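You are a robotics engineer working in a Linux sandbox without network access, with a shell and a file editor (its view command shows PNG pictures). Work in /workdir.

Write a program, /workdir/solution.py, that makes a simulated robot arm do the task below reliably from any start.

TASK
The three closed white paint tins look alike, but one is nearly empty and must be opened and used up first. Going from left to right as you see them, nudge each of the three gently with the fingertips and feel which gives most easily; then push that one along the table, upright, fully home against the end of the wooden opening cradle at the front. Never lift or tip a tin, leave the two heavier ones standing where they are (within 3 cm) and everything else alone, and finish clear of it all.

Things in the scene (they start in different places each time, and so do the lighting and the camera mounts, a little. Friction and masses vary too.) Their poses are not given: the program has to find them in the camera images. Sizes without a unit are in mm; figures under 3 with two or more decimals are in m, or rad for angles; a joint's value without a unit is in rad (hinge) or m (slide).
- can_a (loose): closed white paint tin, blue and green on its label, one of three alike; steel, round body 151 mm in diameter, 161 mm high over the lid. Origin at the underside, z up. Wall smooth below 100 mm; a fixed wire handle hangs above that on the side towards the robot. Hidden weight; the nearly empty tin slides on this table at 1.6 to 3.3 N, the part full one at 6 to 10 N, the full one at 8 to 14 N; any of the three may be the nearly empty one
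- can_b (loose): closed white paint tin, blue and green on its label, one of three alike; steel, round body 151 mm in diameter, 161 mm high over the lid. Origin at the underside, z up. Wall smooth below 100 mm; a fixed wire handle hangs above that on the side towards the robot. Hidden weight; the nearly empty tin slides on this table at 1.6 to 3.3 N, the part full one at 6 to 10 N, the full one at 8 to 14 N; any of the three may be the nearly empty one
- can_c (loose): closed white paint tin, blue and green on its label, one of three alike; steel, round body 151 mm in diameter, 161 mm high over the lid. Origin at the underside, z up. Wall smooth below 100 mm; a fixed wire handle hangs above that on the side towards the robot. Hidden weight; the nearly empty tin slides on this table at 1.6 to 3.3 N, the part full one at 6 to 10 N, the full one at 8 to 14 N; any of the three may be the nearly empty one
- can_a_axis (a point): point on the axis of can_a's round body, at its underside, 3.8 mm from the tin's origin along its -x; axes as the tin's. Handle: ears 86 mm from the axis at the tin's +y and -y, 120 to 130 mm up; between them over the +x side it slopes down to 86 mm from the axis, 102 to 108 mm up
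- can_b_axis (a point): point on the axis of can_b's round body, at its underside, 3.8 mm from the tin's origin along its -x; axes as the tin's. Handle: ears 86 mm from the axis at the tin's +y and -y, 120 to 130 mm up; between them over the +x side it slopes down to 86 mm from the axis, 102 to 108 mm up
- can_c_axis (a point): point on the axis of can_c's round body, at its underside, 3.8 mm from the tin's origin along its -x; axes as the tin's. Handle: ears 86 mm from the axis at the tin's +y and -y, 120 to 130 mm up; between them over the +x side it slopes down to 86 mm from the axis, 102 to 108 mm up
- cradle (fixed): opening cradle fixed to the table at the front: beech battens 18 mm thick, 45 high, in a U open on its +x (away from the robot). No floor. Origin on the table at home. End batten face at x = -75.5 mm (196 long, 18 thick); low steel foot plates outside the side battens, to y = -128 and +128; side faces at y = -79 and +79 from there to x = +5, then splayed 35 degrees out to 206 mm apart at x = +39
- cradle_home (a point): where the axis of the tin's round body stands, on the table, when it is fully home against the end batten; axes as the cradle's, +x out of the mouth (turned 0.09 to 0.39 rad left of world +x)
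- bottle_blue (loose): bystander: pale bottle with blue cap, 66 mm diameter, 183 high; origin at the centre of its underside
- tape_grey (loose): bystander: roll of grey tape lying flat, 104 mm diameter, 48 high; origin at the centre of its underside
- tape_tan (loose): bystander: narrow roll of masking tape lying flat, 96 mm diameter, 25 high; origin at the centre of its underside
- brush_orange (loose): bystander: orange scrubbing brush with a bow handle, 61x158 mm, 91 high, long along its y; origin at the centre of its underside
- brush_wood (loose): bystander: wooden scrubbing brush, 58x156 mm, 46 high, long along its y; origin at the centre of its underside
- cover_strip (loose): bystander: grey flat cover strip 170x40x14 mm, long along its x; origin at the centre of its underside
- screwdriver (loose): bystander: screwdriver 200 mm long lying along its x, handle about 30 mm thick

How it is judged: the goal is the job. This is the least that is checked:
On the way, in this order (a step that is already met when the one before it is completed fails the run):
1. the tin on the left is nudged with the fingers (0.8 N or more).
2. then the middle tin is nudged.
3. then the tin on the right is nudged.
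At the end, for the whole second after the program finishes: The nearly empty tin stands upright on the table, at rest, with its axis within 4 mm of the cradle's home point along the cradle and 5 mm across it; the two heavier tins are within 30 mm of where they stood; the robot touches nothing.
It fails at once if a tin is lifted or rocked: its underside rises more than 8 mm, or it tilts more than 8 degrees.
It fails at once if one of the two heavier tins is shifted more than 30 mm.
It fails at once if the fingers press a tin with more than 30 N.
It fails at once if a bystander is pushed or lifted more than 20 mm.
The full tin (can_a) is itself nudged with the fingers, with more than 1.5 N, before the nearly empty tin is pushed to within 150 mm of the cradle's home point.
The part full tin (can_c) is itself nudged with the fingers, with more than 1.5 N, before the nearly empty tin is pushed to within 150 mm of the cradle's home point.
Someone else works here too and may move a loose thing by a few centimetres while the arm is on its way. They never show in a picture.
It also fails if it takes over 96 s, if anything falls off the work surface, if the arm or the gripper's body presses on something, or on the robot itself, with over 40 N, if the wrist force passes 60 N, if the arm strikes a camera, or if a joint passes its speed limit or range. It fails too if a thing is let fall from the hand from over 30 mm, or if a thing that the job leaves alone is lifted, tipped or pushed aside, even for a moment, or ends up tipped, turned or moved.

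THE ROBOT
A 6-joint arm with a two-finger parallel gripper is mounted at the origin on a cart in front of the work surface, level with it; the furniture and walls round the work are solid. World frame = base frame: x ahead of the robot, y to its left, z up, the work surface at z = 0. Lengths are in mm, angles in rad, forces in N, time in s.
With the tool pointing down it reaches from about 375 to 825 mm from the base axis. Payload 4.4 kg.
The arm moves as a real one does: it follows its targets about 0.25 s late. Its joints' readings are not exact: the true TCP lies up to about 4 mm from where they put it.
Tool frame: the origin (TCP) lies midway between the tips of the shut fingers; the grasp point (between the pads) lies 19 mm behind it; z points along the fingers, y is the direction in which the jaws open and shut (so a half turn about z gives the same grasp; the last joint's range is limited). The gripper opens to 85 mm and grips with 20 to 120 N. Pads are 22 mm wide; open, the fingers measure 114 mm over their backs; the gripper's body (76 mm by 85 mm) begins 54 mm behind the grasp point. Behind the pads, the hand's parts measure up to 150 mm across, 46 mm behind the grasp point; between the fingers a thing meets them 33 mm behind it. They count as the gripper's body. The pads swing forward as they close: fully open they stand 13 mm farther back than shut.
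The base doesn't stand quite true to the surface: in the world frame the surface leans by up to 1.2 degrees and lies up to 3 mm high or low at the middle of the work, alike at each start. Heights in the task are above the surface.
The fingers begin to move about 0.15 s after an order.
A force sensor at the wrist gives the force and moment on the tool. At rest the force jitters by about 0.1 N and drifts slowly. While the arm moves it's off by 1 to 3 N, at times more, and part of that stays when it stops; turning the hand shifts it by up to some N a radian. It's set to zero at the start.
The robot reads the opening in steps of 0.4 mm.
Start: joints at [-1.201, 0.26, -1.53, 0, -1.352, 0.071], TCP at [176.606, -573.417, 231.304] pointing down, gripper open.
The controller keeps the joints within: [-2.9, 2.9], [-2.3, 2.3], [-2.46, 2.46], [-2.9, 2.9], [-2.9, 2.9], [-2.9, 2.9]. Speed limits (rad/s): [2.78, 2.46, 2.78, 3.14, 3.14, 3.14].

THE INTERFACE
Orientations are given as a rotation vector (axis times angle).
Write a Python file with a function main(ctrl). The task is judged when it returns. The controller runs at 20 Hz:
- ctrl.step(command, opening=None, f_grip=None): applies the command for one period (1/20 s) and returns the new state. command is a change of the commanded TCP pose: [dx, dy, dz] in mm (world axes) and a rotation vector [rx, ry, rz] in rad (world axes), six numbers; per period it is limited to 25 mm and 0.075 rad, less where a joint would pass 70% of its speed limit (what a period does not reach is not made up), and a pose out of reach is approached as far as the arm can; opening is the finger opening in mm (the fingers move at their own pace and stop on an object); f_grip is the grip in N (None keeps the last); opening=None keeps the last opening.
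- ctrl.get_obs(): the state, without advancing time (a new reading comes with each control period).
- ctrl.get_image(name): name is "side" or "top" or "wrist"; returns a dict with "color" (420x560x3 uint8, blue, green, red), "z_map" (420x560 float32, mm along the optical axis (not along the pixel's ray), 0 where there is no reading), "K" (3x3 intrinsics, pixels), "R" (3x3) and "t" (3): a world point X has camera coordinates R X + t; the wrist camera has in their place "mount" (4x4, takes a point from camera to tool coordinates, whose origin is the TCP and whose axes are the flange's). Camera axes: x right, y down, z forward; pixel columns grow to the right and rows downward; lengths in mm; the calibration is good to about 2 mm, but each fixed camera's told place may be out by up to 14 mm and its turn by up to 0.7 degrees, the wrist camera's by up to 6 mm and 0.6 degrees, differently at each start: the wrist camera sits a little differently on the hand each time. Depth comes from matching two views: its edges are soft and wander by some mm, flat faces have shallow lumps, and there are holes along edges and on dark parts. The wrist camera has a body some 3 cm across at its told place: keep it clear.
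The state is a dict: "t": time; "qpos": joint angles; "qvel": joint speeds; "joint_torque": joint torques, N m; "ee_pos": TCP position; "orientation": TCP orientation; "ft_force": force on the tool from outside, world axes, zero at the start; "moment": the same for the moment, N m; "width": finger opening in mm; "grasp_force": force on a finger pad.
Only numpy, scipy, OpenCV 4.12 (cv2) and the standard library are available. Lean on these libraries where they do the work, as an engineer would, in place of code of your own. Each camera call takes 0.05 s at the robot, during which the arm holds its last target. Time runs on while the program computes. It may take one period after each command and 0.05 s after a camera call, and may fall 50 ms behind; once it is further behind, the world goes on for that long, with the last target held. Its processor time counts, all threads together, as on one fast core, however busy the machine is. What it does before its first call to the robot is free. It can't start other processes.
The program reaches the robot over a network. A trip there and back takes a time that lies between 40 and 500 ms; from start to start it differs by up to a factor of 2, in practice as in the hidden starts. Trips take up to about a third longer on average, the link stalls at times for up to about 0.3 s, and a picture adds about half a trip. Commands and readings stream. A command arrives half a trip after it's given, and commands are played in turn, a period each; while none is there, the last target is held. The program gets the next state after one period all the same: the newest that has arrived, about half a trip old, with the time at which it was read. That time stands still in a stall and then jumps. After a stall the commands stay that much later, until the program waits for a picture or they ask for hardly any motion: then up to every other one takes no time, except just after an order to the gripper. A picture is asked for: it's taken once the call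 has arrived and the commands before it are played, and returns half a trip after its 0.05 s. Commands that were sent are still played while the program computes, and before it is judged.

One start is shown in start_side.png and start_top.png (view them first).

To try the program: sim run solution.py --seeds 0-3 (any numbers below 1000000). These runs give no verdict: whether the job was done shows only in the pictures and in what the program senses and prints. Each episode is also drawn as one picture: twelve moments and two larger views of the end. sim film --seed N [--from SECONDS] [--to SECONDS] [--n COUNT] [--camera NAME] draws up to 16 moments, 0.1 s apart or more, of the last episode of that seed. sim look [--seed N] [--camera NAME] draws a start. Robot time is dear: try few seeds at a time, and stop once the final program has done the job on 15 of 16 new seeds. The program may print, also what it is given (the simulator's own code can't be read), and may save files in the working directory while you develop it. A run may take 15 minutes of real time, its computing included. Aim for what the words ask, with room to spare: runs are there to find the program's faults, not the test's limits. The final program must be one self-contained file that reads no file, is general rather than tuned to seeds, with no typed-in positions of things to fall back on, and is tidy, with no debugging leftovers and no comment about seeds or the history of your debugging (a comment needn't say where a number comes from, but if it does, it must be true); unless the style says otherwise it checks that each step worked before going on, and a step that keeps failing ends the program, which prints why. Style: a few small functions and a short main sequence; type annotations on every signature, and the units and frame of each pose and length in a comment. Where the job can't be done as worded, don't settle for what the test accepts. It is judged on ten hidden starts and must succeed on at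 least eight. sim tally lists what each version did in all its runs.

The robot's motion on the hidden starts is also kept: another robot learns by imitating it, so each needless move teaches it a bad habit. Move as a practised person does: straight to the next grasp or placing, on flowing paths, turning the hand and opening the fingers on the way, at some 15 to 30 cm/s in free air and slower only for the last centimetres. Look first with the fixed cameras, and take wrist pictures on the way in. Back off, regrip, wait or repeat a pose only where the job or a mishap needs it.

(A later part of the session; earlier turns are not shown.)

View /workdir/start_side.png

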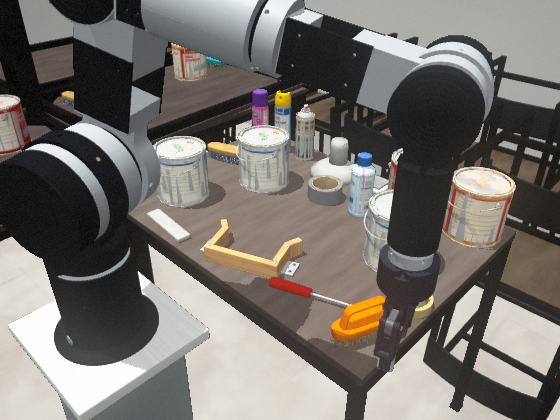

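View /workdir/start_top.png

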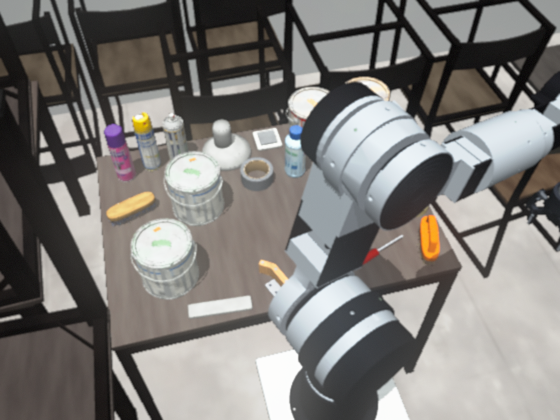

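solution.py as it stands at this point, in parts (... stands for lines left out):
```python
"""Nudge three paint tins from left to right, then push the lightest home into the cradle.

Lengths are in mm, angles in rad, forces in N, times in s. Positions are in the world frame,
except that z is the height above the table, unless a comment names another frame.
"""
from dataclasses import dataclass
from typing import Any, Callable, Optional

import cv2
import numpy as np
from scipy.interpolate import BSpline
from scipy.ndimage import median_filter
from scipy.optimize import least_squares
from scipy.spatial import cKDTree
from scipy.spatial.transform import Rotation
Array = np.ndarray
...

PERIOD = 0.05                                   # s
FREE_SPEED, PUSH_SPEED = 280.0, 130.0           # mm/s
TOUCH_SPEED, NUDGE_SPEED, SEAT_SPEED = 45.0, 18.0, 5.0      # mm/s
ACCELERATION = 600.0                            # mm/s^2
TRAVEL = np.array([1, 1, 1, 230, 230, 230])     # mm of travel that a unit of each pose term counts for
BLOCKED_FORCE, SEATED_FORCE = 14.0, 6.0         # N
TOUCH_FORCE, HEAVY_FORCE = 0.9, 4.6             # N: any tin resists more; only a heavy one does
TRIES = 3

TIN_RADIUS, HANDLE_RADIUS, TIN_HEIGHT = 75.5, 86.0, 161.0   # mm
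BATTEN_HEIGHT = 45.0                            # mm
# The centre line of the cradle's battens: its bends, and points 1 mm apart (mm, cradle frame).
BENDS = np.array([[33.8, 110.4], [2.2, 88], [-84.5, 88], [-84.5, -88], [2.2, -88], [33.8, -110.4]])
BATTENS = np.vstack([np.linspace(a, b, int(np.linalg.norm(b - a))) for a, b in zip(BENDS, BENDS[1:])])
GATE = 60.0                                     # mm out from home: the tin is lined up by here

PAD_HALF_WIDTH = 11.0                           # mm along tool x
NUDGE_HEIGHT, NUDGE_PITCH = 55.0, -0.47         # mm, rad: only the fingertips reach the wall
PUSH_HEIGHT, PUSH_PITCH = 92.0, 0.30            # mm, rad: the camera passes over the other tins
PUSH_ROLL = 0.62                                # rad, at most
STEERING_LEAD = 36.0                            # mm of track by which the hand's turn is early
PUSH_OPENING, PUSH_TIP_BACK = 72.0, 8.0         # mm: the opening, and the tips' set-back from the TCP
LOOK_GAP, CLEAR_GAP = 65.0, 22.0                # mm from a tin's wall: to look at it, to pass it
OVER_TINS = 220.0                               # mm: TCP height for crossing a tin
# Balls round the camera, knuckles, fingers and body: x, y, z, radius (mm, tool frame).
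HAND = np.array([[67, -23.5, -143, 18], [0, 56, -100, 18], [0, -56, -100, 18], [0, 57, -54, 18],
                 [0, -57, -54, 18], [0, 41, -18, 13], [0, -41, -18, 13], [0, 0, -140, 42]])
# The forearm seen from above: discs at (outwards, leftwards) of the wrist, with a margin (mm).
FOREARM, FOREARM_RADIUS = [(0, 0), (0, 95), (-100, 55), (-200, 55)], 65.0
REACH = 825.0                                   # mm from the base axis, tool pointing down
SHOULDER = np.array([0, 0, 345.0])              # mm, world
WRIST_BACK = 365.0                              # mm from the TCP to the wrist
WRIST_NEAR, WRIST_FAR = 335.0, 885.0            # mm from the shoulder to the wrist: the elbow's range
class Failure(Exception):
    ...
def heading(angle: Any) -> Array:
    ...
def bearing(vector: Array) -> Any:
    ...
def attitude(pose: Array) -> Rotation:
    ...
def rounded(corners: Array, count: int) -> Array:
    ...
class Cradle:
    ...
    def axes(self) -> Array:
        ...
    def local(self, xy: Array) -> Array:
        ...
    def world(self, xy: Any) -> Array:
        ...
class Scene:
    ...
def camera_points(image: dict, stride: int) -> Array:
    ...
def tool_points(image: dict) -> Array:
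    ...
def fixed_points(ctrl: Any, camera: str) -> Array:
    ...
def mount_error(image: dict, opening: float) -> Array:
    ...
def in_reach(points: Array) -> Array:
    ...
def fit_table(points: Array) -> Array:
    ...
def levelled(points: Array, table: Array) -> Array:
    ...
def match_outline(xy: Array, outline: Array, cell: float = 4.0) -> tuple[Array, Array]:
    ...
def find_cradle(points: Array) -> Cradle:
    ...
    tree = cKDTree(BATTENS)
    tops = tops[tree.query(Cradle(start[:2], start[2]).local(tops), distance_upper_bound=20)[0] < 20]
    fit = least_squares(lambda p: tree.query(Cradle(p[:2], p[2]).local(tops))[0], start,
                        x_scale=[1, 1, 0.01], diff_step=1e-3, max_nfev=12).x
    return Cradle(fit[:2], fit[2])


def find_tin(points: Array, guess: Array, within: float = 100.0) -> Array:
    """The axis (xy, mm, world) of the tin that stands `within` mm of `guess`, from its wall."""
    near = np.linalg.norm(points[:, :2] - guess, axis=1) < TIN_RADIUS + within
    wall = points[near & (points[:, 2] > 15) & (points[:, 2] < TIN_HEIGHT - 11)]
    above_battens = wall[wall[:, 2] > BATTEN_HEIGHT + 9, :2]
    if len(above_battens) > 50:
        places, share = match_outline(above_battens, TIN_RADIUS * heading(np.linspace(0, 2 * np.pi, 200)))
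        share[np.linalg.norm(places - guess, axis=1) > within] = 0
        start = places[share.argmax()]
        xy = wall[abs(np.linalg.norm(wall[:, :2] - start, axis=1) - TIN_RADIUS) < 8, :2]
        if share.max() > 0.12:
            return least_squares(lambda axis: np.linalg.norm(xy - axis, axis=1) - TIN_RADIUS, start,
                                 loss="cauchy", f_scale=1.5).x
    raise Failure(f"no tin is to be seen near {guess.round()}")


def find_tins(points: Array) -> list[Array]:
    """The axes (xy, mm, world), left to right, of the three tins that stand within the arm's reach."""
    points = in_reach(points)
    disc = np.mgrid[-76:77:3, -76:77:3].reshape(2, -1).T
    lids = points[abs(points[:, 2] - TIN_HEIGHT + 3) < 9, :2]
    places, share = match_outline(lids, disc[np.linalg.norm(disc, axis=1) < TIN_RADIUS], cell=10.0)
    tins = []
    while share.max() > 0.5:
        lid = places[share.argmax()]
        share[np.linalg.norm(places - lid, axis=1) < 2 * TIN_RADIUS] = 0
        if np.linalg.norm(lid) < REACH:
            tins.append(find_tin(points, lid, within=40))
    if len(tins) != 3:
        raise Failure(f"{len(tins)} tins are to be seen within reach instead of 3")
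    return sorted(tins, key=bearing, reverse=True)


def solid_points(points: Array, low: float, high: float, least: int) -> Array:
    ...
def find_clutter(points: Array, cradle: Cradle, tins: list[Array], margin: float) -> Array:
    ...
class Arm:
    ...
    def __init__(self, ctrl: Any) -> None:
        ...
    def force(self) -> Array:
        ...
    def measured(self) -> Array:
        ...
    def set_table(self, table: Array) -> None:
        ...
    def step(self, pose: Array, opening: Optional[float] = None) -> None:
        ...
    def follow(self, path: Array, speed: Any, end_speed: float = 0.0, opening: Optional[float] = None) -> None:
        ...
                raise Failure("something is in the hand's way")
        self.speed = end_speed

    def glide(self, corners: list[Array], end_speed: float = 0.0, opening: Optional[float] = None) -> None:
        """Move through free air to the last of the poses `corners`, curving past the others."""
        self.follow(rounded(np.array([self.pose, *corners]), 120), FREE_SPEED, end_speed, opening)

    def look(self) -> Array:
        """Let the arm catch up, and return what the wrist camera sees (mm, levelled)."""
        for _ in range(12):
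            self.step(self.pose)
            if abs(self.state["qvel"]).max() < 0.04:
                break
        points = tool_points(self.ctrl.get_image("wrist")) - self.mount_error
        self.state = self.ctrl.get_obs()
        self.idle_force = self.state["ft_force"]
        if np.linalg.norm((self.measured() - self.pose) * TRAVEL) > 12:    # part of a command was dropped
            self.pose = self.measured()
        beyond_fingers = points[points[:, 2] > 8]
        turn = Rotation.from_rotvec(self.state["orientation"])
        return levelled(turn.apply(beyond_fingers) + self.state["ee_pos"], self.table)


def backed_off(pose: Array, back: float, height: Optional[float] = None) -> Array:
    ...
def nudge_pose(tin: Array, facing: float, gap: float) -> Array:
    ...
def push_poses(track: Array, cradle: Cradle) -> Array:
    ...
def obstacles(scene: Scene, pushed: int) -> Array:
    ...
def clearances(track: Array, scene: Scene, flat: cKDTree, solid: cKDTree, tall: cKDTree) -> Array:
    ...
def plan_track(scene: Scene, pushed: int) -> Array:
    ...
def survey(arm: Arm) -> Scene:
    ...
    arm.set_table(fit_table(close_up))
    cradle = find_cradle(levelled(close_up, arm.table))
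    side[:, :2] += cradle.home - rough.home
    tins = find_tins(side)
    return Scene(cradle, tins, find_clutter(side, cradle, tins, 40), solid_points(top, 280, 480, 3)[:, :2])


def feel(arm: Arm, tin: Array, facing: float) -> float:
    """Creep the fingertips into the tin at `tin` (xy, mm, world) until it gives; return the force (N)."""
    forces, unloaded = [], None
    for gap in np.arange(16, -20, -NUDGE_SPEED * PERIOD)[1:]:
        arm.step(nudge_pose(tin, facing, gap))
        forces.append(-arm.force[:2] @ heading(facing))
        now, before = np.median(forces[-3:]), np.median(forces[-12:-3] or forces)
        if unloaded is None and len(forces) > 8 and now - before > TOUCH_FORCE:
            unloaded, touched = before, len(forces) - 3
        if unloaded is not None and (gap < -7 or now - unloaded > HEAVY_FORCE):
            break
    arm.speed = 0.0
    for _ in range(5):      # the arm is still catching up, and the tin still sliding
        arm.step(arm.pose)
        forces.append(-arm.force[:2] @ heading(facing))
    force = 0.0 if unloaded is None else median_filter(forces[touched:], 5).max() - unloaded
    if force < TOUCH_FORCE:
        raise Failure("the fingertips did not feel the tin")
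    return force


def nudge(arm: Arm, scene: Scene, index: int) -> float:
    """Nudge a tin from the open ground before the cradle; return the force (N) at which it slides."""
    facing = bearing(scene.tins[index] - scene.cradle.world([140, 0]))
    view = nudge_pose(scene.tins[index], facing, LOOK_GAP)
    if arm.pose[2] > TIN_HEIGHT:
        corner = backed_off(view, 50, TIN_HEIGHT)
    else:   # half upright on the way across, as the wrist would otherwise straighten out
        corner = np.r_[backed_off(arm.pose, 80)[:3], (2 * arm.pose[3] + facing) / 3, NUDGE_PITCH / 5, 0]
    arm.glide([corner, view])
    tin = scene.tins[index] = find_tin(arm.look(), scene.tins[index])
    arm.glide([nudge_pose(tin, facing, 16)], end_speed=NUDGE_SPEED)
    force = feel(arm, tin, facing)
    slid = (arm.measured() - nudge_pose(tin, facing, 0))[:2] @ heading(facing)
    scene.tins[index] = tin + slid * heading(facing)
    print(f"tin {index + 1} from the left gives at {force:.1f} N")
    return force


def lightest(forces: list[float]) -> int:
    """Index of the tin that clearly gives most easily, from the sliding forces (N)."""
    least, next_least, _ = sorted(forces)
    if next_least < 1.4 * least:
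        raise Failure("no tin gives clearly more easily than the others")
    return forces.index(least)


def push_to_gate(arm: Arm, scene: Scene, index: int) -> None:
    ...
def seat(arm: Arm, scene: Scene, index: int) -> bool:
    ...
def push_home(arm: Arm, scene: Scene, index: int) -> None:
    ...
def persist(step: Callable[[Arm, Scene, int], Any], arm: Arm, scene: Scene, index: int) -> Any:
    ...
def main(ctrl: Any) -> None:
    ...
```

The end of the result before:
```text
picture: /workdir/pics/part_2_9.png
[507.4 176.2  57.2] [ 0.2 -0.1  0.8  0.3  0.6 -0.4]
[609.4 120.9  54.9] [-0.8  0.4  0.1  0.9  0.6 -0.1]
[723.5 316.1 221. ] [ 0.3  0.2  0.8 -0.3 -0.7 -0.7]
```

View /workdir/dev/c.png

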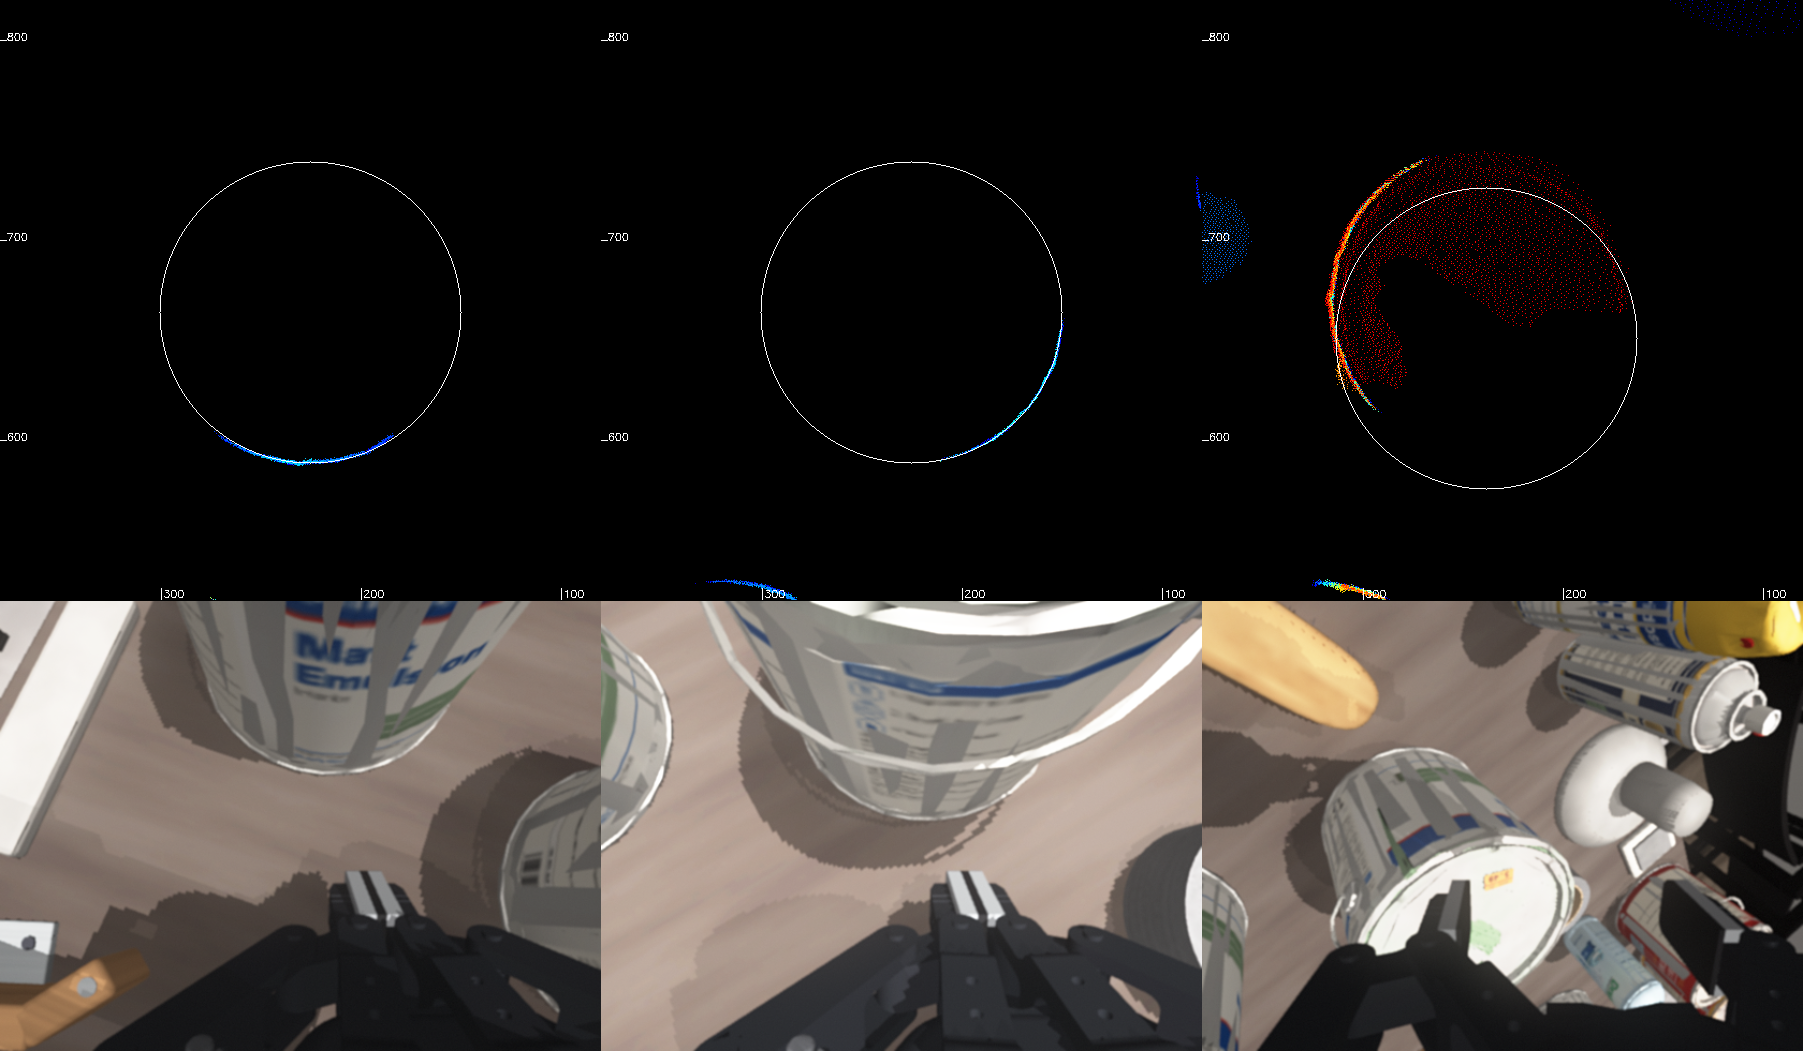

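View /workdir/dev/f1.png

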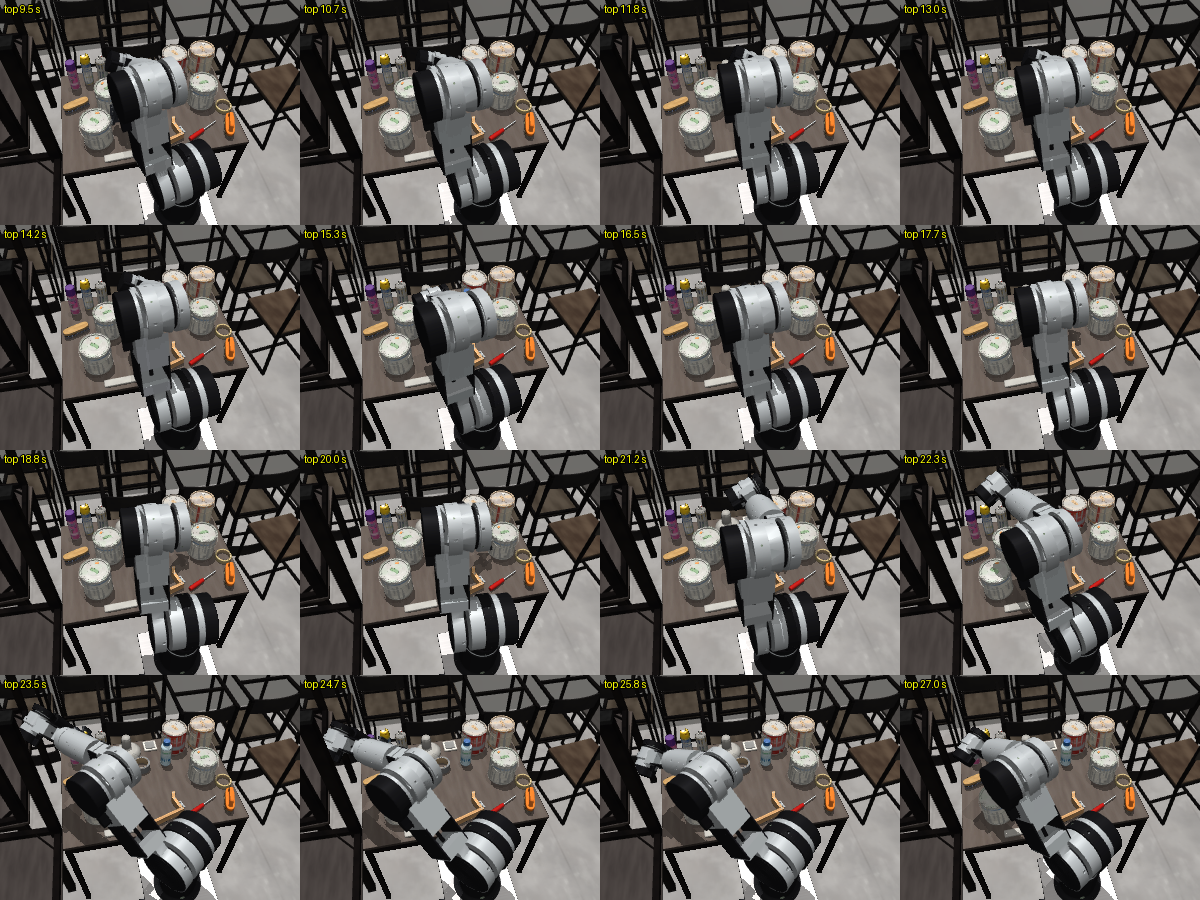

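```bash
cd /workdir; cp solution.py dev/old.py; python3 - <<'E'
s=open('solution.py').read()
def rep(a,b):
    global s
    assert a in s,a
    s=s.replace(a,b)
a=s.index('def find_tin(');b=s.index('def find_tins')
s=s[:a]+'''def find_tin(points: Array, guess: Array, within: float = 100.0) -> Array:
    """The axis (xy, mm, world) of the tin that stands `within` mm of `guess`, from its smooth lower wall."""
    near = np.linalg.norm(points[:, :2] - guess, axis=1) < TIN_RADIUS + within
    wall = points[near & (points[:, 2] > 15) & (points[:, 2] < SMOOTH_HEIGHT - 8)]
    above_battens = wall[wall[:, 2] > BATTEN_HEIGHT + 9, :2]
    if len(above_battens) > 50:
        places, share = match_outline(above_battens, TIN_RADIUS * heading(np.linspace(0, 2 * np.pi, 200)))
        share[np.linalg.norm(places - guess, axis=1) > within] = 0
        axis = places[share.argmax()]
        if share.max() > 0.1:
            for band in (14, 8, 5):
                xy = wall[abs(np.linalg.norm(wall[:, :2] - axis, axis=1) - TIN_RADIUS) < band, :2]
                axis = least_squares(lambda c: np.linalg.norm(xy - c, axis=1) - TIN_RADIUS, axis, loss="soft_l1").x
            return axis
    raise Failure(f"no tin is to be seen near {guess.round()}")


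'''+s[b:]
rep("BATTEN_HEIGHT = 45.0                            # mm","SMOOTH_HEIGHT, BATTEN_HEIGHT = 100.0, 45.0      # mm: the tin's wall below its handle; the cradle")
a=s.index('def feel(');b=s.index('def nudge(')
s=s[:a]+'''def feel(arm: Arm, tin: Array, facing: float) -> float:
    """Creep the fingertips into the tin at `tin` (xy, mm, world) until it gives; return the force (N)."""
    forward, contact = heading(facing), nudge_pose(tin, facing, 0)
    unloaded, loaded = [], []       # resistance (N) in the steady creep up to the tin, and at the tin

    def sense() -> float:
        """File the newest reading; return the measured gap (mm) to where the wall was seen."""
        gap = (contact - arm.measured())[:2] @ forward
        if gap < 13:
            (unloaded if gap > 5 or not unloaded else loaded).append(-arm.force[:2] @ forward)
        return gap

    for target in np.arange(CREEP_GAP, -22, -NUDGE_SPEED * PERIOD)[1:]:
        arm.step(nudge_pose(tin, facing, target))
        gap = sense()
        felt = len(loaded) > 2 and np.median(loaded[-3:]) - np.median(unloaded) > TOUCH_FORCE
        if (felt and gap < -1) or -arm.force[:2] @ forward > HEAVY_FORCE:
            break
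    for _ in arm.settle():          # the arm is still catching up, and the tin still sliding
        sense()
    force = median_filter(loaded, 5).max() - np.median(unloaded) if len(loaded) > 4 else 0.0
    if force < TOUCH_FORCE:
        raise Failure("the fingertips did not feel the tin")
    return force


'''+s[b:]
rep("nudge_pose(tin, facing, 16)","nudge_pose(tin, facing, CREEP_GAP)")
rep("LOOK_GAP, CLEAR_GAP = 65.0, 22.0                # mm from a tin's wall: to look at it, to pass it","LOOK_GAP, CLEAR_GAP, CREEP_GAP = 70.0, 22.0, 17.0   # mm from a tin's wall: to look, to pass, to creep from")
rep('''    def look(self) -> Array:
        """Let the arm catch up, and return what the wrist camera sees (mm, levelled)."""
        for _ in range(12):
            self.step(self.pose)
            if abs(self.state["qvel"]).max() < 0.04:
                break
''','''    def settle(self) -> Iterator[None]:
        """Hold the pose until the arm has caught up with it, yielding at each reading."""
        self.speed = 0.0
        for held in range(1, 16):
            self.step(self.pose)
            yield
            if held >= 5 and not self.stalled and abs(self.state["qvel"]).max() < 0.04:
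                return

    def look(self) -> Array:
        """Let the arm catch up, and return what the wrist camera sees (mm, levelled)."""
        list(self.settle())
''')
rep("Callable, Optional","Callable, Iterator, Optional")
rep("0.9, 4.6             # N: any tin resists more; only a heavy one does","0.8, 4.0             # N: any tin resists with more; only a heavy one does")
rep("if next_least < 1.4 * least:","if next_least < max(1.4 * least, HEAVY_FORCE):")
rep("[9, 8, 7]","[4, 3, 2]")
open('solution.py','w').write(s)
E
cat > dev/p6.py <<'E'
import sys;sys.path[:0]=['.','dev']
import solution as S,old as O
from solution import *
import pickle,glob,time
np.set_printoptions(precision=1,suppress=True,linewidth=200)
mo=S.match_outline;sh=[]
def m(*a,**k):
    r=mo(*a,**k);sh.append(r[1].max());return r
S.match_outline=m
for f in sorted(glob.glob('dev/log_*.pkl')):
    L,I=pickle.load(open(f,'rb'));me=mount_error(I[0][2],85.27);row=[]
    Si=[(camera_points(i[2],1)-i[2]['t'])@i[2]['R'] for i in I if i[1]=='side'];T=fit_table(Si[0]);P=levelled(np.vstack(Si),T)
    print(f,np.ravel(np.array(find_tins(P))-O.find_tins(P)),np.round(sh[-3:],2)*100)
    for tag,n,im,o in [i for i in I if i[1]=='wrist'][2:]:
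        R=Rotation.from_rotvec(o['orientation']);P=tool_points(im)-me;P=R.apply(P[P[:,2]>8])+o['ee_pos'];x=R.apply([1,0,0])[:2];x/=np.linalg.norm(x)
        g=o['ee_pos'][:2]+x*(150 if tag=='nudge' else -90);t=time.process_time()
        a=find_tin(P,g);t=time.process_time()-t;row.append(f'{tag[:6]} {sh[-1]:.2f} {a-O.find_tin(P,g)} {t*1000:.0f}ms')
    print('   ',' | '.join(row))
E
OMP_NUM_THREADS=1 python3 dev/p6.py
```

```text
dev/log_55421.pkl [ 1.  -1.   1.2  0.1  0.5 -0.2] [41. 39. 43.]
    nudge 0.23 [ 0. -0.] 18ms | nudge 0.25 [-0. -0.] 18ms | nudge 0.26 [-0. -0.] 22ms | push_t 0.25 [ 0.1 -0.3] 18ms | seat 0.16 [-0.  0.] 20ms | push_h 0.25 [ 20.3 -17.3] 20ms
dev/log_56500.pkl [ 0.5  1.2  0.1  0.1 -0.3  0.1] [40. 44. 39.]
    nudge 0.25 [ 0. -0.] 20ms | nudge 0.24 [0. 0.] 20ms | nudge 0.29 [-0. -0.] 22ms | push_t 0.31 [ 0.4 -0.5] 16ms | seat 0.17 [-0. -0.] 19ms | push_h 0.28 [ 0.1 -0.4] 20ms
dev/log_62929.pkl [ 1.1  0.4 -0.5 -1.5 -0.5 -0.7] [43. 42. 37.]
    nudge 0.22 [-0. -0.] 19ms | nudge 0.24 [-0.  0.] 19ms | nudge 0.28 [-0. -0.] 21ms | push_t 0.32 [ 0.2 -0.4] 16ms | seat 0.24 [ 0. -0.] 19ms | push_h 0.28 [-0.2 -0. ] 19ms
dev/log_65715.pkl [-0.2  2.  -0.2  0.3  0.1  0.6] [40. 39. 37.]
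    nudge 0.25 [-0. -0.] 21ms | nudge 0.25 [ 0. -0.] 19ms | nudge 0.25 [-0.  0.] 23ms | nudge 0.29 [0. 0.] 21ms | push_t 0.33 [-0.4 -0.3] 18ms | seat 0.27 [-0.  0.] 20ms | push_h 0.30 [ 0.  -0.5] 19ms | push_t 0.28 [-0.1 -0.4] 19ms | seat 0.21 [ 0. -0.] 27ms | push_h 0.30 [-0.  -0.4] 18ms
dev/log_67976.pkl [ 0.6  0.1  2.5 -0.6  1.6  0.1] [40. 41. 36.]
    nudge 0.25 [0. 0.] 21ms | nudge 0.24 [ 0. -0.] 21ms | nudge 0.29 [-0. -0.] 20ms | push_t 0.27 [ 0.5 -0.7] 18ms | seat 0.19 [ 0. -0.] 18ms | push_h 0.29 [-0.1 -0.6] 18ms
dev/log_71388.pkl [-0.2  1.   0.2 -1.   0.3 -0.5] [47. 42. 40.]
    nudge 0.27 [0. 0.] 20ms | nudge 0.24 [ 0. -0.] 19ms | nudge 0.29 [-0.  0.] 22ms | push_t 0.31 [ 0.1 -0.7] 17ms | seat 0.20 [-0.  0.] 19ms | push_h 0.27 [-0.2 -0.4] 19ms
dev/log_71426.pkl [ 0.7  0.5  0.3  0.4 -0.7  1.2] [41. 39. 37.]
    nudge 0.27 [0. 0.] 21ms | nudge 0.16 [ 0. -0.] 16ms | nudge 0.27 [-0. -0.] 23ms | push_t 0.30 [ 1.  -0.1] 18ms | seat 0.25 [ 0. -0.] 19ms | push_h 0.28 [ 0.1 -0.4] 21ms
dev/log_79897.pkl [-0.3 -0.   0.8 -0.5 -1.3 -0.3] [41. 40. 45.]
    nudge 0.24 [0. 0.] 19ms | nudge 0.25 [ 0. -0.] 20ms | nudge 0.20 [ 0. -0.] 16ms | push_t 0.26 [ 0.2 -0. ] 17ms | seat 0.27 [-0.  0.] 17ms | push_h 0.29 [-0.2 -0.4] 17ms
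dev/log_81573.pkl [-1.   0.6  0.6 -0.2  0.4 -0. ] [39. 42. 42.]
    nudge 0.25 [0. 0.] 21ms | nudge 0.25 [-0.  0.] 22ms | nudge 0.28 [-0. -0.] 32ms | push_t 0.29 [ 0.  -0.5] 27ms | seat 0.18 [-0. -0.] 29ms | push_h 0.28 [-0.2 -0.6] 21ms
dev/log_85011.pkl [ 1.  -0.8 -0.7 -0.7  0.4  0.4] [43. 39. 40.]
    nudge 0.25 [-0. -0.] 21ms | nudge 0.24 [0. 0.] 20ms | nudge 0.29 [ 0. -0.] 21ms | push_t 0.26 [ 0.2 -0.6] 18ms | seat 0.17 [ 0. -0.] 18ms | push_h 0.25 [ 0.3 -1.3] 20ms
dev/log_89130.pkl [ 0.6 -0.1  0.3  1.  -0.8  0. ] [40. 42. 41.]
    nudge 0.28 [0. 0.] 21ms | nudge 0.25 [ 0. -0.] 22ms | nudge 0.29 [-0. -0.] 18ms | push_t 0.26 [ 0.3 -0.6] 18ms | seat 0.19 [ 0. -0.] 18ms | push_h 0.28 [-0.2 -0.6] 18ms
```

```bash
cd /workdir; cat > dev/p7.py <<'E'
import sys;sys.path[:0]=['.','dev']
import solution as S,old as O
from solution import *
import pickle,glob,time
np.set_printoptions(precision=1,suppress=True,linewidth=200)
L,I=pickle.load(open('dev/log_55421.pkl','rb'));me=mount_error(I[0][2],85.27)
tag,n,im,o=I[-1];R=Rotation.from_rotvec(o['orientation']);P=tool_points(im)-me;P=R.apply(P[P[:,2]>8])+o['ee_pos'];x=R.apply([1,0,0])[:2];x/=np.linalg.norm(x);g=o['ee_pos'][:2]-90*x
for M in(S,O):
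    def ls(f,x0,**k):
        r=least_squares(f,x0,**k);print('  ',x0,r.x,r.nfev,r.status,len(r.fun),np.median(abs(r.fun)).round(2));return r
    M.least_squares=ls;print(M.find_tin(P,g))
    M.least_squares=least_squares
g_=np.random.default_rng(0);bad={S:0,O:0};N=0
for f in sorted(glob.glob('dev/log_*.pkl')):
    L,I=pickle.load(open(f,'rb'));me=mount_error(I[0][2],85.27)
    for tag,n,im,o in [i for i in I if i[1]=='wrist'][2:]:
        R=Rotation.from_rotvec(o['orientation']);P=tool_points(im)-me;P=R.apply(P[P[:,2]>8])+o['ee_pos'];x=R.apply([1,0,0])[:2];x/=np.linalg.norm(x)
        g=o['ee_pos'][:2]+x*(150 if tag=='nudge' else -90);J=[(g+g_.normal(0,8,2),np.array([0,0,g_.normal(0,3)])) for _ in range(8)];N+=8
        A={M:np.array([M.find_tin(P+dz,gg) for gg,dz in J]) for M in bad};c=np.median(np.vstack(list(A.values())),0)
        for M in bad:bad[M]+=(np.linalg.norm(A[M]-c,axis=1)>2.5).sum()
print(N,list(bad.values()))
E
OMP_NUM_THREADS=1 python3 dev/p7.py
```

```text
   [412.6   1.8] [414.6  -0.5] 7 2 1409 0.5
   [414.6  -0.5] [414.7  -0.9] 4 2 1321 0.44
   [414.7  -0.9] [414.7  -1. ] 4 4 1300 0.43
[414.7  -1. ]
   [392.   15.3] [394.3  16.3] 14 2 1241 3.46
[394.3  16.3]
560 [np.int64(0), np.int64(17)]
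```

```bash
cd /workdir; sed -n 1,105p solution.py; echo ...; sed -n '/^# -* moving/,$p' solution.py; awk 'length>115' solution.py | wc -l
```

```text
"""Nudge three paint tins from left to right, then push the lightest home into the cradle.

Lengths are in mm, angles in rad, forces in N, times in s. Positions are in the world frame,
except that z is the height above the table, unless a comment names another frame.
"""
from dataclasses import dataclass
from typing import Any, Callable, Iterator, Optional

import cv2
import numpy as np
from scipy.interpolate import BSpline
from scipy.ndimage import median_filter
from scipy.optimize import least_squares
from scipy.spatial import cKDTree
from scipy.spatial.transform import Rotation

Array = np.ndarray
# A pose is [x, y, z, yaw, pitch, roll] of the TCP (mm, rad; world axes, z above the table).
# At zero angles the fingers point down and the camera is on the +x side. Pitch leans the hand
# towards the camera's side, roll towards the side a quarter turn left of that.

PERIOD = 0.05                                   # s
FREE_SPEED, PUSH_SPEED = 280.0, 130.0           # mm/s
TOUCH_SPEED, NUDGE_SPEED, SEAT_SPEED = 45.0, 18.0, 5.0      # mm/s
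ACCELERATION = 600.0                            # mm/s^2
TRAVEL = np.array([1, 1, 1, 230, 230, 230])     # mm of travel that a unit of each pose term counts for
BLOCKED_FORCE, SEATED_FORCE = 14.0, 6.0         # N
TOUCH_FORCE, HEAVY_FORCE = 0.8, 4.0             # N: any tin resists with more; only a heavy one does
TRIES = 3

TIN_RADIUS, HANDLE_RADIUS, TIN_HEIGHT = 75.5, 86.0, 161.0   # mm
SMOOTH_HEIGHT, BATTEN_HEIGHT = 100.0, 45.0      # mm: the tin's wall below its handle; the cradle
# The centre line of the cradle's battens: its bends, and points 1 mm apart (mm, cradle frame).
BENDS = np.array([[33.8, 110.4], [2.2, 88], [-84.5, 88], [-84.5, -88], [2.2, -88], [33.8, -110.4]])
BATTENS = np.vstack([np.linspace(a, b, int(np.linalg.norm(b - a))) for a, b in zip(BENDS, BENDS[1:])])
GATE = 60.0                                     # mm out from home: the tin is lined up by here

PAD_HALF_WIDTH = 11.0                           # mm along tool x
NUDGE_HEIGHT, NUDGE_PITCH = 55.0, -0.47         # mm, rad: only the fingertips reach the wall
PUSH_HEIGHT, PUSH_PITCH = 92.0, 0.30            # mm, rad: the camera passes over the other tins
PUSH_ROLL = 0.62                                # rad, at most
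STEERING_LEAD = 36.0                            # mm of track by which the hand's turn is early
PUSH_OPENING, PUSH_TIP_BACK = 72.0, 8.0         # mm: the opening, and the tips' set-back from the TCP
LOOK_GAP, CLEAR_GAP, CREEP_GAP = 70.0, 22.0, 17.0   # mm from a tin's wall: to look, to pass, to creep from
OVER_TINS = 220.0                               # mm: TCP height for crossing a tin
# Balls round the camera, knuckles, fingers and body: x, y, z, radius (mm, tool frame).
HAND = np.array([[67, -23.5, -143, 18], [0, 56, -100, 18], [0, -56, -100, 18], [0, 57, -54, 18],
                 [0, -57, -54, 18], [0, 41, -18, 13], [0, -41, -18, 13], [0, 0, -140, 42]])
# The forearm seen from above: discs at (outwards, leftwards) of the wrist, with a margin (mm).
FOREARM, FOREARM_RADIUS = [(0, 0), (0, 95), (-100, 55), (-200, 55)], 65.0
REACH = 825.0                                   # mm from the base axis, tool pointing down
SHOULDER = np.array([0, 0, 345.0])              # mm, world
WRIST_BACK = 365.0                              # mm from the TCP to the wrist
WRIST_NEAR, WRIST_FAR = 335.0, 885.0            # mm from the shoulder to the wrist: the elbow's range


class Failure(Exception):
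    """A step did not work; the message says why."""


def heading(angle: Any) -> Array:
    """Unit vector(s) in the table's plane at `angle` (rad) from world +x."""
    return np.stack([np.cos(angle), np.sin(angle)], -1)


def bearing(vector: Array) -> Any:
    """Angle (rad) of the vector(s) from world +x."""
    return np.arctan2(vector[..., 1], vector[..., 0])


def attitude(pose: Array) -> Rotation:
    """Tool-to-world rotation of the pose(s)."""
    angles = pose[..., [3, 5, 4]] * [1, -1, 1]
    return Rotation.from_euler("ZXY", angles) * Rotation.from_euler("x", np.pi)


def rounded(corners: Array, count: int) -> Array:
    """`count` points along the polyline `corners` with its corners rounded off."""
    degree = min(2, len(corners) - 1)
    knots = np.pad(np.linspace(0, 1, len(corners) - degree + 1), degree, "edge")
    return BSpline(knots, corners, degree)(np.linspace(0, 1, count))


@dataclass
class Cradle:
    home: Array     # xy of the home point (mm, world)
    yaw: float      # direction out of the mouth (rad, world)

    @property
    def axes(self) -> Array:
        """Rows: the cradle's x and y axes in the world."""
        return heading(self.yaw + np.array([0, np.pi / 2]))

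    def local(self, xy: Array) -> Array:
        """World xy to cradle xy (mm)."""
        return (xy - self.home) @ self.axes.T

    def world(self, xy: Any) -> Array:
        """Cradle xy to world xy (mm)."""
        return self.home + np.asarray(xy) @ self.axes


@dataclass
class Scene:
    cradle: Cradle
...
# ---------------------------------------------------------------- moving

class Arm:
    """Streams poses to the controller and keeps the last commanded pose and the newest state."""

    def __init__(self, ctrl: Any) -> None:
        self.ctrl = ctrl
        self.state = ctrl.get_obs()
        self.table = np.zeros(3)    # plane coefficients, as from fit_table
        self.speed = 0.0            # mm/s at the end of the last path
        self.stalled = False        # the last period brought no new reading
        self.idle_force = self.state["ft_force"]    # N, world axes: the reading at the last look
        self.pose = self.measured()
        self.mount_error = mount_error(ctrl.get_image("wrist"), self.state["width"])

    @property
    def force(self) -> Array:
        """Force on the hand (N, world axes), over what it read at the last look."""
        return self.state["ft_force"] - self.idle_force

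    def measured(self) -> Array:
        """The pose that the joints report."""
        turn = Rotation.from_rotvec(self.state["orientation"]) * Rotation.from_euler("x", np.pi)
        yaw, roll, pitch = turn.as_euler("ZXY")
        return np.r_[levelled(self.state["ee_pos"][None], self.table)[0], yaw, pitch, -roll]

    def set_table(self, table: Array) -> None:
        """Count heights from the plane `table` from now on."""
        self.pose[2] += (self.table - table) @ np.r_[self.pose[:2], 1]
        self.table = table

    def step(self, pose: Array, opening: Optional[float] = None) -> None:
        """Command `pose` (and a finger opening in mm) for one period."""
        shift = pose[:3] - self.pose[:3]
        shift[2] += shift[:2] @ self.table[:2]
        turn = (attitude(pose) * attitude(self.pose).inv()).as_rotvec()
        state = self.ctrl.step(np.r_[shift, turn], opening=opening)
        self.stalled, self.state, self.pose = state["t"] == self.state["t"], state, pose

    def follow(self, path: Array, speed: Any, end_speed: float = 0.0, opening: Optional[float] = None) -> None:
        """Move along closely spaced poses, within `speed` (mm/s; one for all, or one for each)."""
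        lengths = np.linalg.norm(np.diff(path, axis=0) * TRAVEL, axis=1)
        along = np.r_[0, np.cumsum(lengths)]
        limit = np.square(np.broadcast_to(speed, len(path)))
        limit[[0, -1]] = self.speed ** 2, end_speed ** 2
        speeds = np.sqrt((limit + 2 * ACCELERATION * abs(along[:, None] - along)).min(1))
        times = np.r_[0, np.cumsum(2 * lengths / (speeds[1:] + speeds[:-1] + 1e-6))]
        self.speed = 0.0
        for time in np.linspace(0, times[-1], int(np.ceil(times[-1] / PERIOD)) + 1)[1:]:
            pose = np.array([np.interp(time, times, term) for term in path.T])
            shift = pose[:3] - self.pose[:3]
            self.step(pose, opening)
            opening = None
            if -self.force @ shift > BLOCKED_FORCE * np.linalg.norm(shift):
                self.step(self.pose + np.clip(self.measured() - self.pose, -14, 14) * [1, 1, 1, 0, 0, 0])
                raise Failure("something is in the hand's way")
        self.speed = end_speed

    def glide(self, corners: list[Array], end_speed: float = 0.0, opening: Optional[float] = None) -> None:
        """Move through free air to the last of the poses `corners`, curving past the others."""
        self.follow(rounded(np.array([self.pose, *corners]), 120), FREE_SPEED, end_speed, opening)

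    def settle(self) -> Iterator[None]:
        """Hold the pose until the arm has caught up with it, yielding at each reading."""
        self.speed = 0.0
        for held in range(1, 16):
            self.step(self.pose)
            yield
            if held >= 5 and not self.stalled and abs(self.state["qvel"]).max() < 0.04:
                return

    def look(self) -> Array:
        """Let the arm catch up, and return what the wrist camera sees (mm, levelled)."""
        list(self.settle())
        points = tool_points(self.ctrl.get_image("wrist")) - self.mount_error
        self.state = self.ctrl.get_obs()
        self.idle_force = self.state["ft_force"]
        if np.linalg.norm((self.measured() - self.pose) * TRAVEL) > 12:    # part of a command was dropped
            self.pose = self.measured()
        beyond_fingers = points[points[:, 2] > 8]
        turn = Rotation.from_rotvec(self.state["orientation"])
        return levelled(turn.apply(beyond_fingers) + self.state["ee_pos"], self.table)


def backed_off(pose: Array, back: float, height: Optional[float] = None) -> Array:
    """`pose` drawn `back` mm away from the tin at its fingertips, and put at `height` mm if given."""
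    xy = pose[:2] + back * np.sign(pose[4]) * heading(pose[3])
    return np.r_[xy, pose[2] if height is None else height, pose[3:]]


def nudge_pose(tin: Array, facing: float, gap: float) -> Array:
    """Shut fingertips `gap` mm short of the tin at `tin` (xy, mm, world), pointing along `facing` (rad)."""
    distance = TIN_RADIUS + gap + PAD_HALF_WIDTH * np.cos(NUDGE_PITCH)
    return np.r_[tin - distance * heading(facing), NUDGE_HEIGHT, facing, NUDGE_PITCH, 0]


def push_poses(track: Array, cradle: Cradle) -> Array:
    """Poses whose two open fingertips steer a tin along `track` (xy, mm, world).

    Far out to a side the hand leans in towards the robot, to keep the wrist in reach and over the table.
    The pads grip, so the tin has to spin as the hand turns: for that the hand swings ahead of each bend.
    """
    across = cradle.local(track)[:, 1]
    roll = PUSH_ROLL * np.sign(across) * (abs(across) / max(abs(across[0]), 220)) ** 0.75
    yaw = bearing(-np.gradient(track, axis=0))
    yaw[-1] = cradle.yaw
    for i, length in reversed(list(enumerate(np.linalg.norm(np.diff(track, axis=0), axis=1)))):
        yaw[i] = yaw[i + 1] + (yaw[i] - yaw[i + 1]) * length / (length + STEERING_LEAD)
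    yaw += 0.1 * roll
    poses = np.c_[np.zeros((len(track), 3)), yaw, np.full(len(track), PUSH_PITCH), roll]
    behind = np.sqrt(TIN_RADIUS ** 2 - (PUSH_OPENING / 2 * np.cos(roll)) ** 2)
    tips = np.c_[track + behind[:, None] * heading(yaw), np.full(len(track), PUSH_HEIGHT)]
    poses[:, :3] = tips + attitude(poses).apply([PAD_HALF_WIDTH, 0, PUSH_TIP_BACK])
    return poses


# ---------------------------------------------------------------- planning

def obstacles(scene: Scene, pushed: int) -> Array:
    """Points (mm, levelled) on all that the pushed tin and the hand have to miss."""
    circle = heading(np.linspace(0, 2 * np.pi, 60))
    rings = [(tin + radius * circle, height) for i, tin in enumerate(scene.tins) if i != pushed
             for radius, height in ((HANDLE_RADIUS, 115), (TIN_RADIUS, TIN_HEIGHT), (50, TIN_HEIGHT))]
    rings += [(end + 11 * circle, BATTEN_HEIGHT) for end in scene.cradle.world(BENDS[[0, -1]] * [0.85, 0.97])]
    clutter = scene.clutter * [1, 1, 1.08]      # soft depth edges take the tops off things
    return np.vstack([clutter, *(np.c_[xy, np.full(len(xy), height)] for xy, height in rings)])


def clearances(track: Array, scene: Scene, flat: cKDTree, solid: cKDTree, tall: cKDTree) -> Array:
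    """Room (mm) on a track for the tin, the camera, the hand, the forearm, and the elbow at either limit."""
    poses = push_poses(track, scene.cradle)
    poses = np.vstack([backed_off(poses[0], CLEAR_GAP), poses[::4]])
    axes = attitude(poses).as_matrix()
    balls = poses[:, None, :3] + HAND[:, :3] @ axes.transpose(0, 2, 1)
    hand = solid.query(balls, distance_upper_bound=90)[0] - HAND[:, 3]
    wrists = poses[:, :3] - WRIST_BACK * axes[:, :, 2]
    forearm = [wrists[:, :2] + out * heading(bearing(wrists)) + left * heading(bearing(wrists) + np.pi / 2)
               for out, left in FOREARM]
    stretch = np.linalg.norm(wrists - SHOULDER, axis=1)
    return np.array([flat.query(track[8::2], distance_upper_bound=150)[0].min() - TIN_RADIUS - 6,
                     hand[:, 0].min(), hand[:, 1:].min(), tall.query(forearm)[0].min() - FOREARM_RADIUS,
                     WRIST_FAR - stretch.max(), stretch.min() - WRIST_NEAR])


def plan_track(scene: Scene, pushed: int) -> Array:
    """The roomiest of a family of smooth tracks (xy, mm, world) from the tin into the cradle's gate."""
    cradle, start = scene.cradle, scene.tins[pushed]
    out, across = cradle.local(start)
    if out < GATE + 40 and abs(across) < 30:
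        return start + np.outer([4, 3, 2], cradle.axes[0])     # lined up already: stop just short of it
    tracks = []
    for corner_out in np.arange(GATE + 30, min(out + 0.5 * abs(across), 220), 10.0):
        corner = cradle.world([corner_out, -12 * np.sign(across)])
        for bow in (0, -0.08, 0.08):
            middle = (start + corner) / 2 + bow * (corner - start)[::-1] * [-1, 1]
            tracks.append(rounded(np.array([start, middle, corner, cradle.world([GATE, 0])]), 81))
    points = obstacles(scene, pushed)
    trees = cKDTree(points[:, :2]), cKDTree(points), cKDTree(scene.furniture)
    room = np.array([clearances(track, scene, *trees) for track in tracks]).reshape(-1, 6)
    if not (room > -12).all(1).any():
        raise Failure("there is no clear way from the tin to the cradle")
    return tracks[np.exp(-room / 12).sum(1).argmin()]


# ---------------------------------------------------------------- the steps

def survey(arm: Arm) -> Scene:
    """Find everything with the side camera, and the cradle exactly from above on the way to the tins."""
    first, top = fixed_points(arm.ctrl, "side"), fixed_points(arm.ctrl, "top")
    side_table = fit_table(first)
    rough = find_cradle(levelled(first, side_table))
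    above = np.r_[rough.world([-35, -15]), OVER_TINS + 25, rough.yaw + 0.2, 0, 0]
    swing = (arm.pose + above) / 2 + np.r_[70 * heading(bearing(arm.pose + above)), 0, 0, 0, 0]
    arm.glide([swing, above], opening=0)
    close_up = arm.look()
    side = levelled(np.vstack([first, fixed_points(arm.ctrl, "side")]), side_table)    # the arm hid a tin at first
    arm.set_table(fit_table(close_up))
    cradle = find_cradle(levelled(close_up, arm.table))
    side[:, :2] += cradle.home - rough.home
    tins = find_tins(side)
    return Scene(cradle, tins, find_clutter(side, cradle, tins, 40), solid_points(top, 280, 480, 3)[:, :2])


def feel(arm: Arm, tin: Array, facing: float) -> float:
    """Creep the fingertips into the tin at `tin` (xy, mm, world) until it gives; return the force (N)."""
    forward, contact = heading(facing), nudge_pose(tin, facing, 0)
    unloaded, loaded = [], []       # resistance (N) in the steady creep up to the tin, and at the tin

    def sense() -> float:
        """File the newest reading; return the measured gap (mm) to where the wall was seen."""
        gap = (contact - arm.measured())[:2] @ forward
        if gap < 13:
            (unloaded if gap > 5 or not unloaded else loaded).append(-arm.force[:2] @ forward)
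        return gap

    for target in np.arange(CREEP_GAP, -22, -NUDGE_SPEED * PERIOD)[1:]:
        arm.step(nudge_pose(tin, facing, target))
        gap = sense()
        felt = len(loaded) > 2 and np.median(loaded[-3:]) - np.median(unloaded) > TOUCH_FORCE
        if (felt and gap < -1) or -arm.force[:2] @ forward > HEAVY_FORCE:
            break
    for _ in arm.settle():          # the arm is still catching up, and the tin still sliding
        sense()
    force = median_filter(loaded, 5).max() - np.median(unloaded) if len(loaded) > 4 else 0.0
    if force < TOUCH_FORCE:
        raise Failure("the fingertips did not feel the tin")
    return force


def nudge(arm: Arm, scene: Scene, index: int) -> float:
    """Nudge a tin from the open ground before the cradle; return the force (N) at which it slides."""
    facing = bearing(scene.tins[index] - scene.cradle.world([140, 0]))
    view = nudge_pose(scene.tins[index], facing, LOOK_GAP)
    if arm.pose[2] > TIN_HEIGHT:
        corner = backed_off(view, 50, TIN_HEIGHT)
    else:   # half upright on the way across, as the wrist would otherwise straighten out
        corner = np.r_[backed_off(arm.pose, 80)[:3], (2 * arm.pose[3] + facing) / 3, NUDGE_PITCH / 5, 0]
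    arm.glide([corner, view])
    tin = scene.tins[index] = find_tin(arm.look(), scene.tins[index])
    arm.glide([nudge_pose(tin, facing, CREEP_GAP)], end_speed=NUDGE_SPEED)
    force = feel(arm, tin, facing)
    slid = (arm.measured() - nudge_pose(tin, facing, 0))[:2] @ heading(facing)
    scene.tins[index] = tin + slid * heading(facing)
    print(f"tin {index + 1} from the left gives at {force:.1f} N")
    return force


def lightest(forces: list[float]) -> int:
    """Index of the tin that clearly gives most easily, from the sliding forces (N)."""
    least, next_least, _ = sorted(forces)
    if next_least < max(1.4 * least, HEAVY_FORCE):
        raise Failure("no tin gives clearly more easily than the others")
    return forces.index(least)


def push_to_gate(arm: Arm, scene: Scene, index: int) -> None:
    """Reach over the tin, look at it again, and push it until it is lined up before the cradle."""
    behind = push_poses(plan_track(scene, index), scene.cradle)[0]
    view = backed_off(behind, CLEAR_GAP, OVER_TINS)
    corners = [view]
    if arm.pose[2] < TIN_HEIGHT:
        rise = backed_off(arm.pose, 35, OVER_TINS + 25)
        corners = [backed_off(arm.pose, 30, arm.pose[2] + 40), rise + (view - rise) * [0, 0, 0, 0.4, 0.2, 0.6], view]
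    arm.glide(corners, opening=PUSH_OPENING)
    points = arm.look()
    scene.tins[index] = find_tin(points, scene.tins[index], within=130)
    scene.clutter = np.vstack([scene.clutter, find_clutter(points, scene.cradle, scene.tins, 18)])
    track = plan_track(scene, index)
    poses = push_poses(track, scene.cradle)
    drop = rounded(np.array([arm.pose, backed_off(poses[0], CLEAR_GAP, OVER_TINS - 10),
                             backed_off(poses[0], CLEAR_GAP), backed_off(poses[0], 5)]), 60)
    path = np.vstack([drop, poses])
    from_tin = np.linalg.norm(path[:, :3] - poses[0, :3], axis=1)
    top_speed = np.r_[np.full(len(drop), FREE_SPEED), np.full(len(poses), PUSH_SPEED)]
    try:
        arm.follow(path, np.clip(4 * from_tin, TOUCH_SPEED, top_speed))
    finally:
        scene.tins[index] = track[np.linalg.norm(poses[:, :2] - arm.pose[:2], axis=1).argmin()]


def seat(arm: Arm, scene: Scene, index: int) -> bool:
    """Ease the tin up the cradle, yielding to the side battens; tell whether it stopped at the end."""
    cradle, expected = scene.cradle, scene.tins[index]
    tin = scene.tins[index] = find_tin(arm.look(), expected)
    if np.linalg.norm(tin - expected) > 18:
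        raise Failure("the tin has slipped off the fingers")
    out, across = cradle.local(tin)     # where the commands so far take the tin (mm, cradle frame)
    hand_to_tin = tin - arm.measured()[:2]
    speed, top_speed = 0.0, np.clip(out - 20, SEAT_SPEED, TOUCH_SPEED)
    while out > -16:
        back, sideways = cradle.axes @ arm.force[:2]
        if back > SEATED_FORCE:
            scene.tins[index] = arm.measured()[:2] + hand_to_tin
            return cradle.local(scene.tins[index])[0] < 5
        speed = min(np.clip(1.2 * (out - 3), SEAT_SPEED, top_speed), speed + ACCELERATION * PERIOD)
        advance = 0.0 if arm.stalled and out < 10 else speed * PERIOD
        centring = -np.clip(across, -0.3 * advance, 0.3 * advance)
        yielding = 0.7 * PERIOD * (sideways - np.clip(sideways, -2, 2))
        out, across = out - advance, across + centring
        arm.step(arm.pose + np.r_[np.array([-advance, centring + yielding]) @ cradle.axes, 0, 0, 0, 0])
    scene.tins[index] = cradle.home
    return False


def push_home(arm: Arm, scene: Scene, index: int) -> None:
    """Push the tin home, draw the hand clear, and check from there."""
    push_to_gate(arm, scene, index)
    stopped = seat(arm, scene, index)
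    arm.step(backed_off(arm.pose, 3))
    arm.glide([backed_off(arm.pose, 30), backed_off(arm.pose, 35, OVER_TINS)])
    scene.tins[index] = find_tin(arm.look(), scene.tins[index])
    out, across = scene.cradle.local(scene.tins[index])
    if not stopped or out > 5 or abs(across) > 7:
        raise Failure(f"the tin is not home: {out:.0f} mm out and {across:.0f} mm across")
    print(f"the tin is home (seen {out:.1f} mm out and {across:.1f} mm across)")


def persist(step: Callable[[Arm, Scene, int], Any], arm: Arm, scene: Scene, index: int) -> Any:
    """Do `step` on a tin, afresh if it fails, TRIES times at most."""
    for _ in range(TRIES - 1):
        try:
            return step(arm, scene, index)
        except Failure as why:
            print(f"trying again: {why}")
    return step(arm, scene, index)


def main(ctrl: Any) -> None:
    try:
        arm = Arm(ctrl)
        scene = survey(arm)
        forces = [persist(nudge, arm, scene, index) for index in range(3)]
        persist(push_home, arm, scene, lightest(forces))
    except Failure as why:
        print(f"stopped: {why}")
1
```

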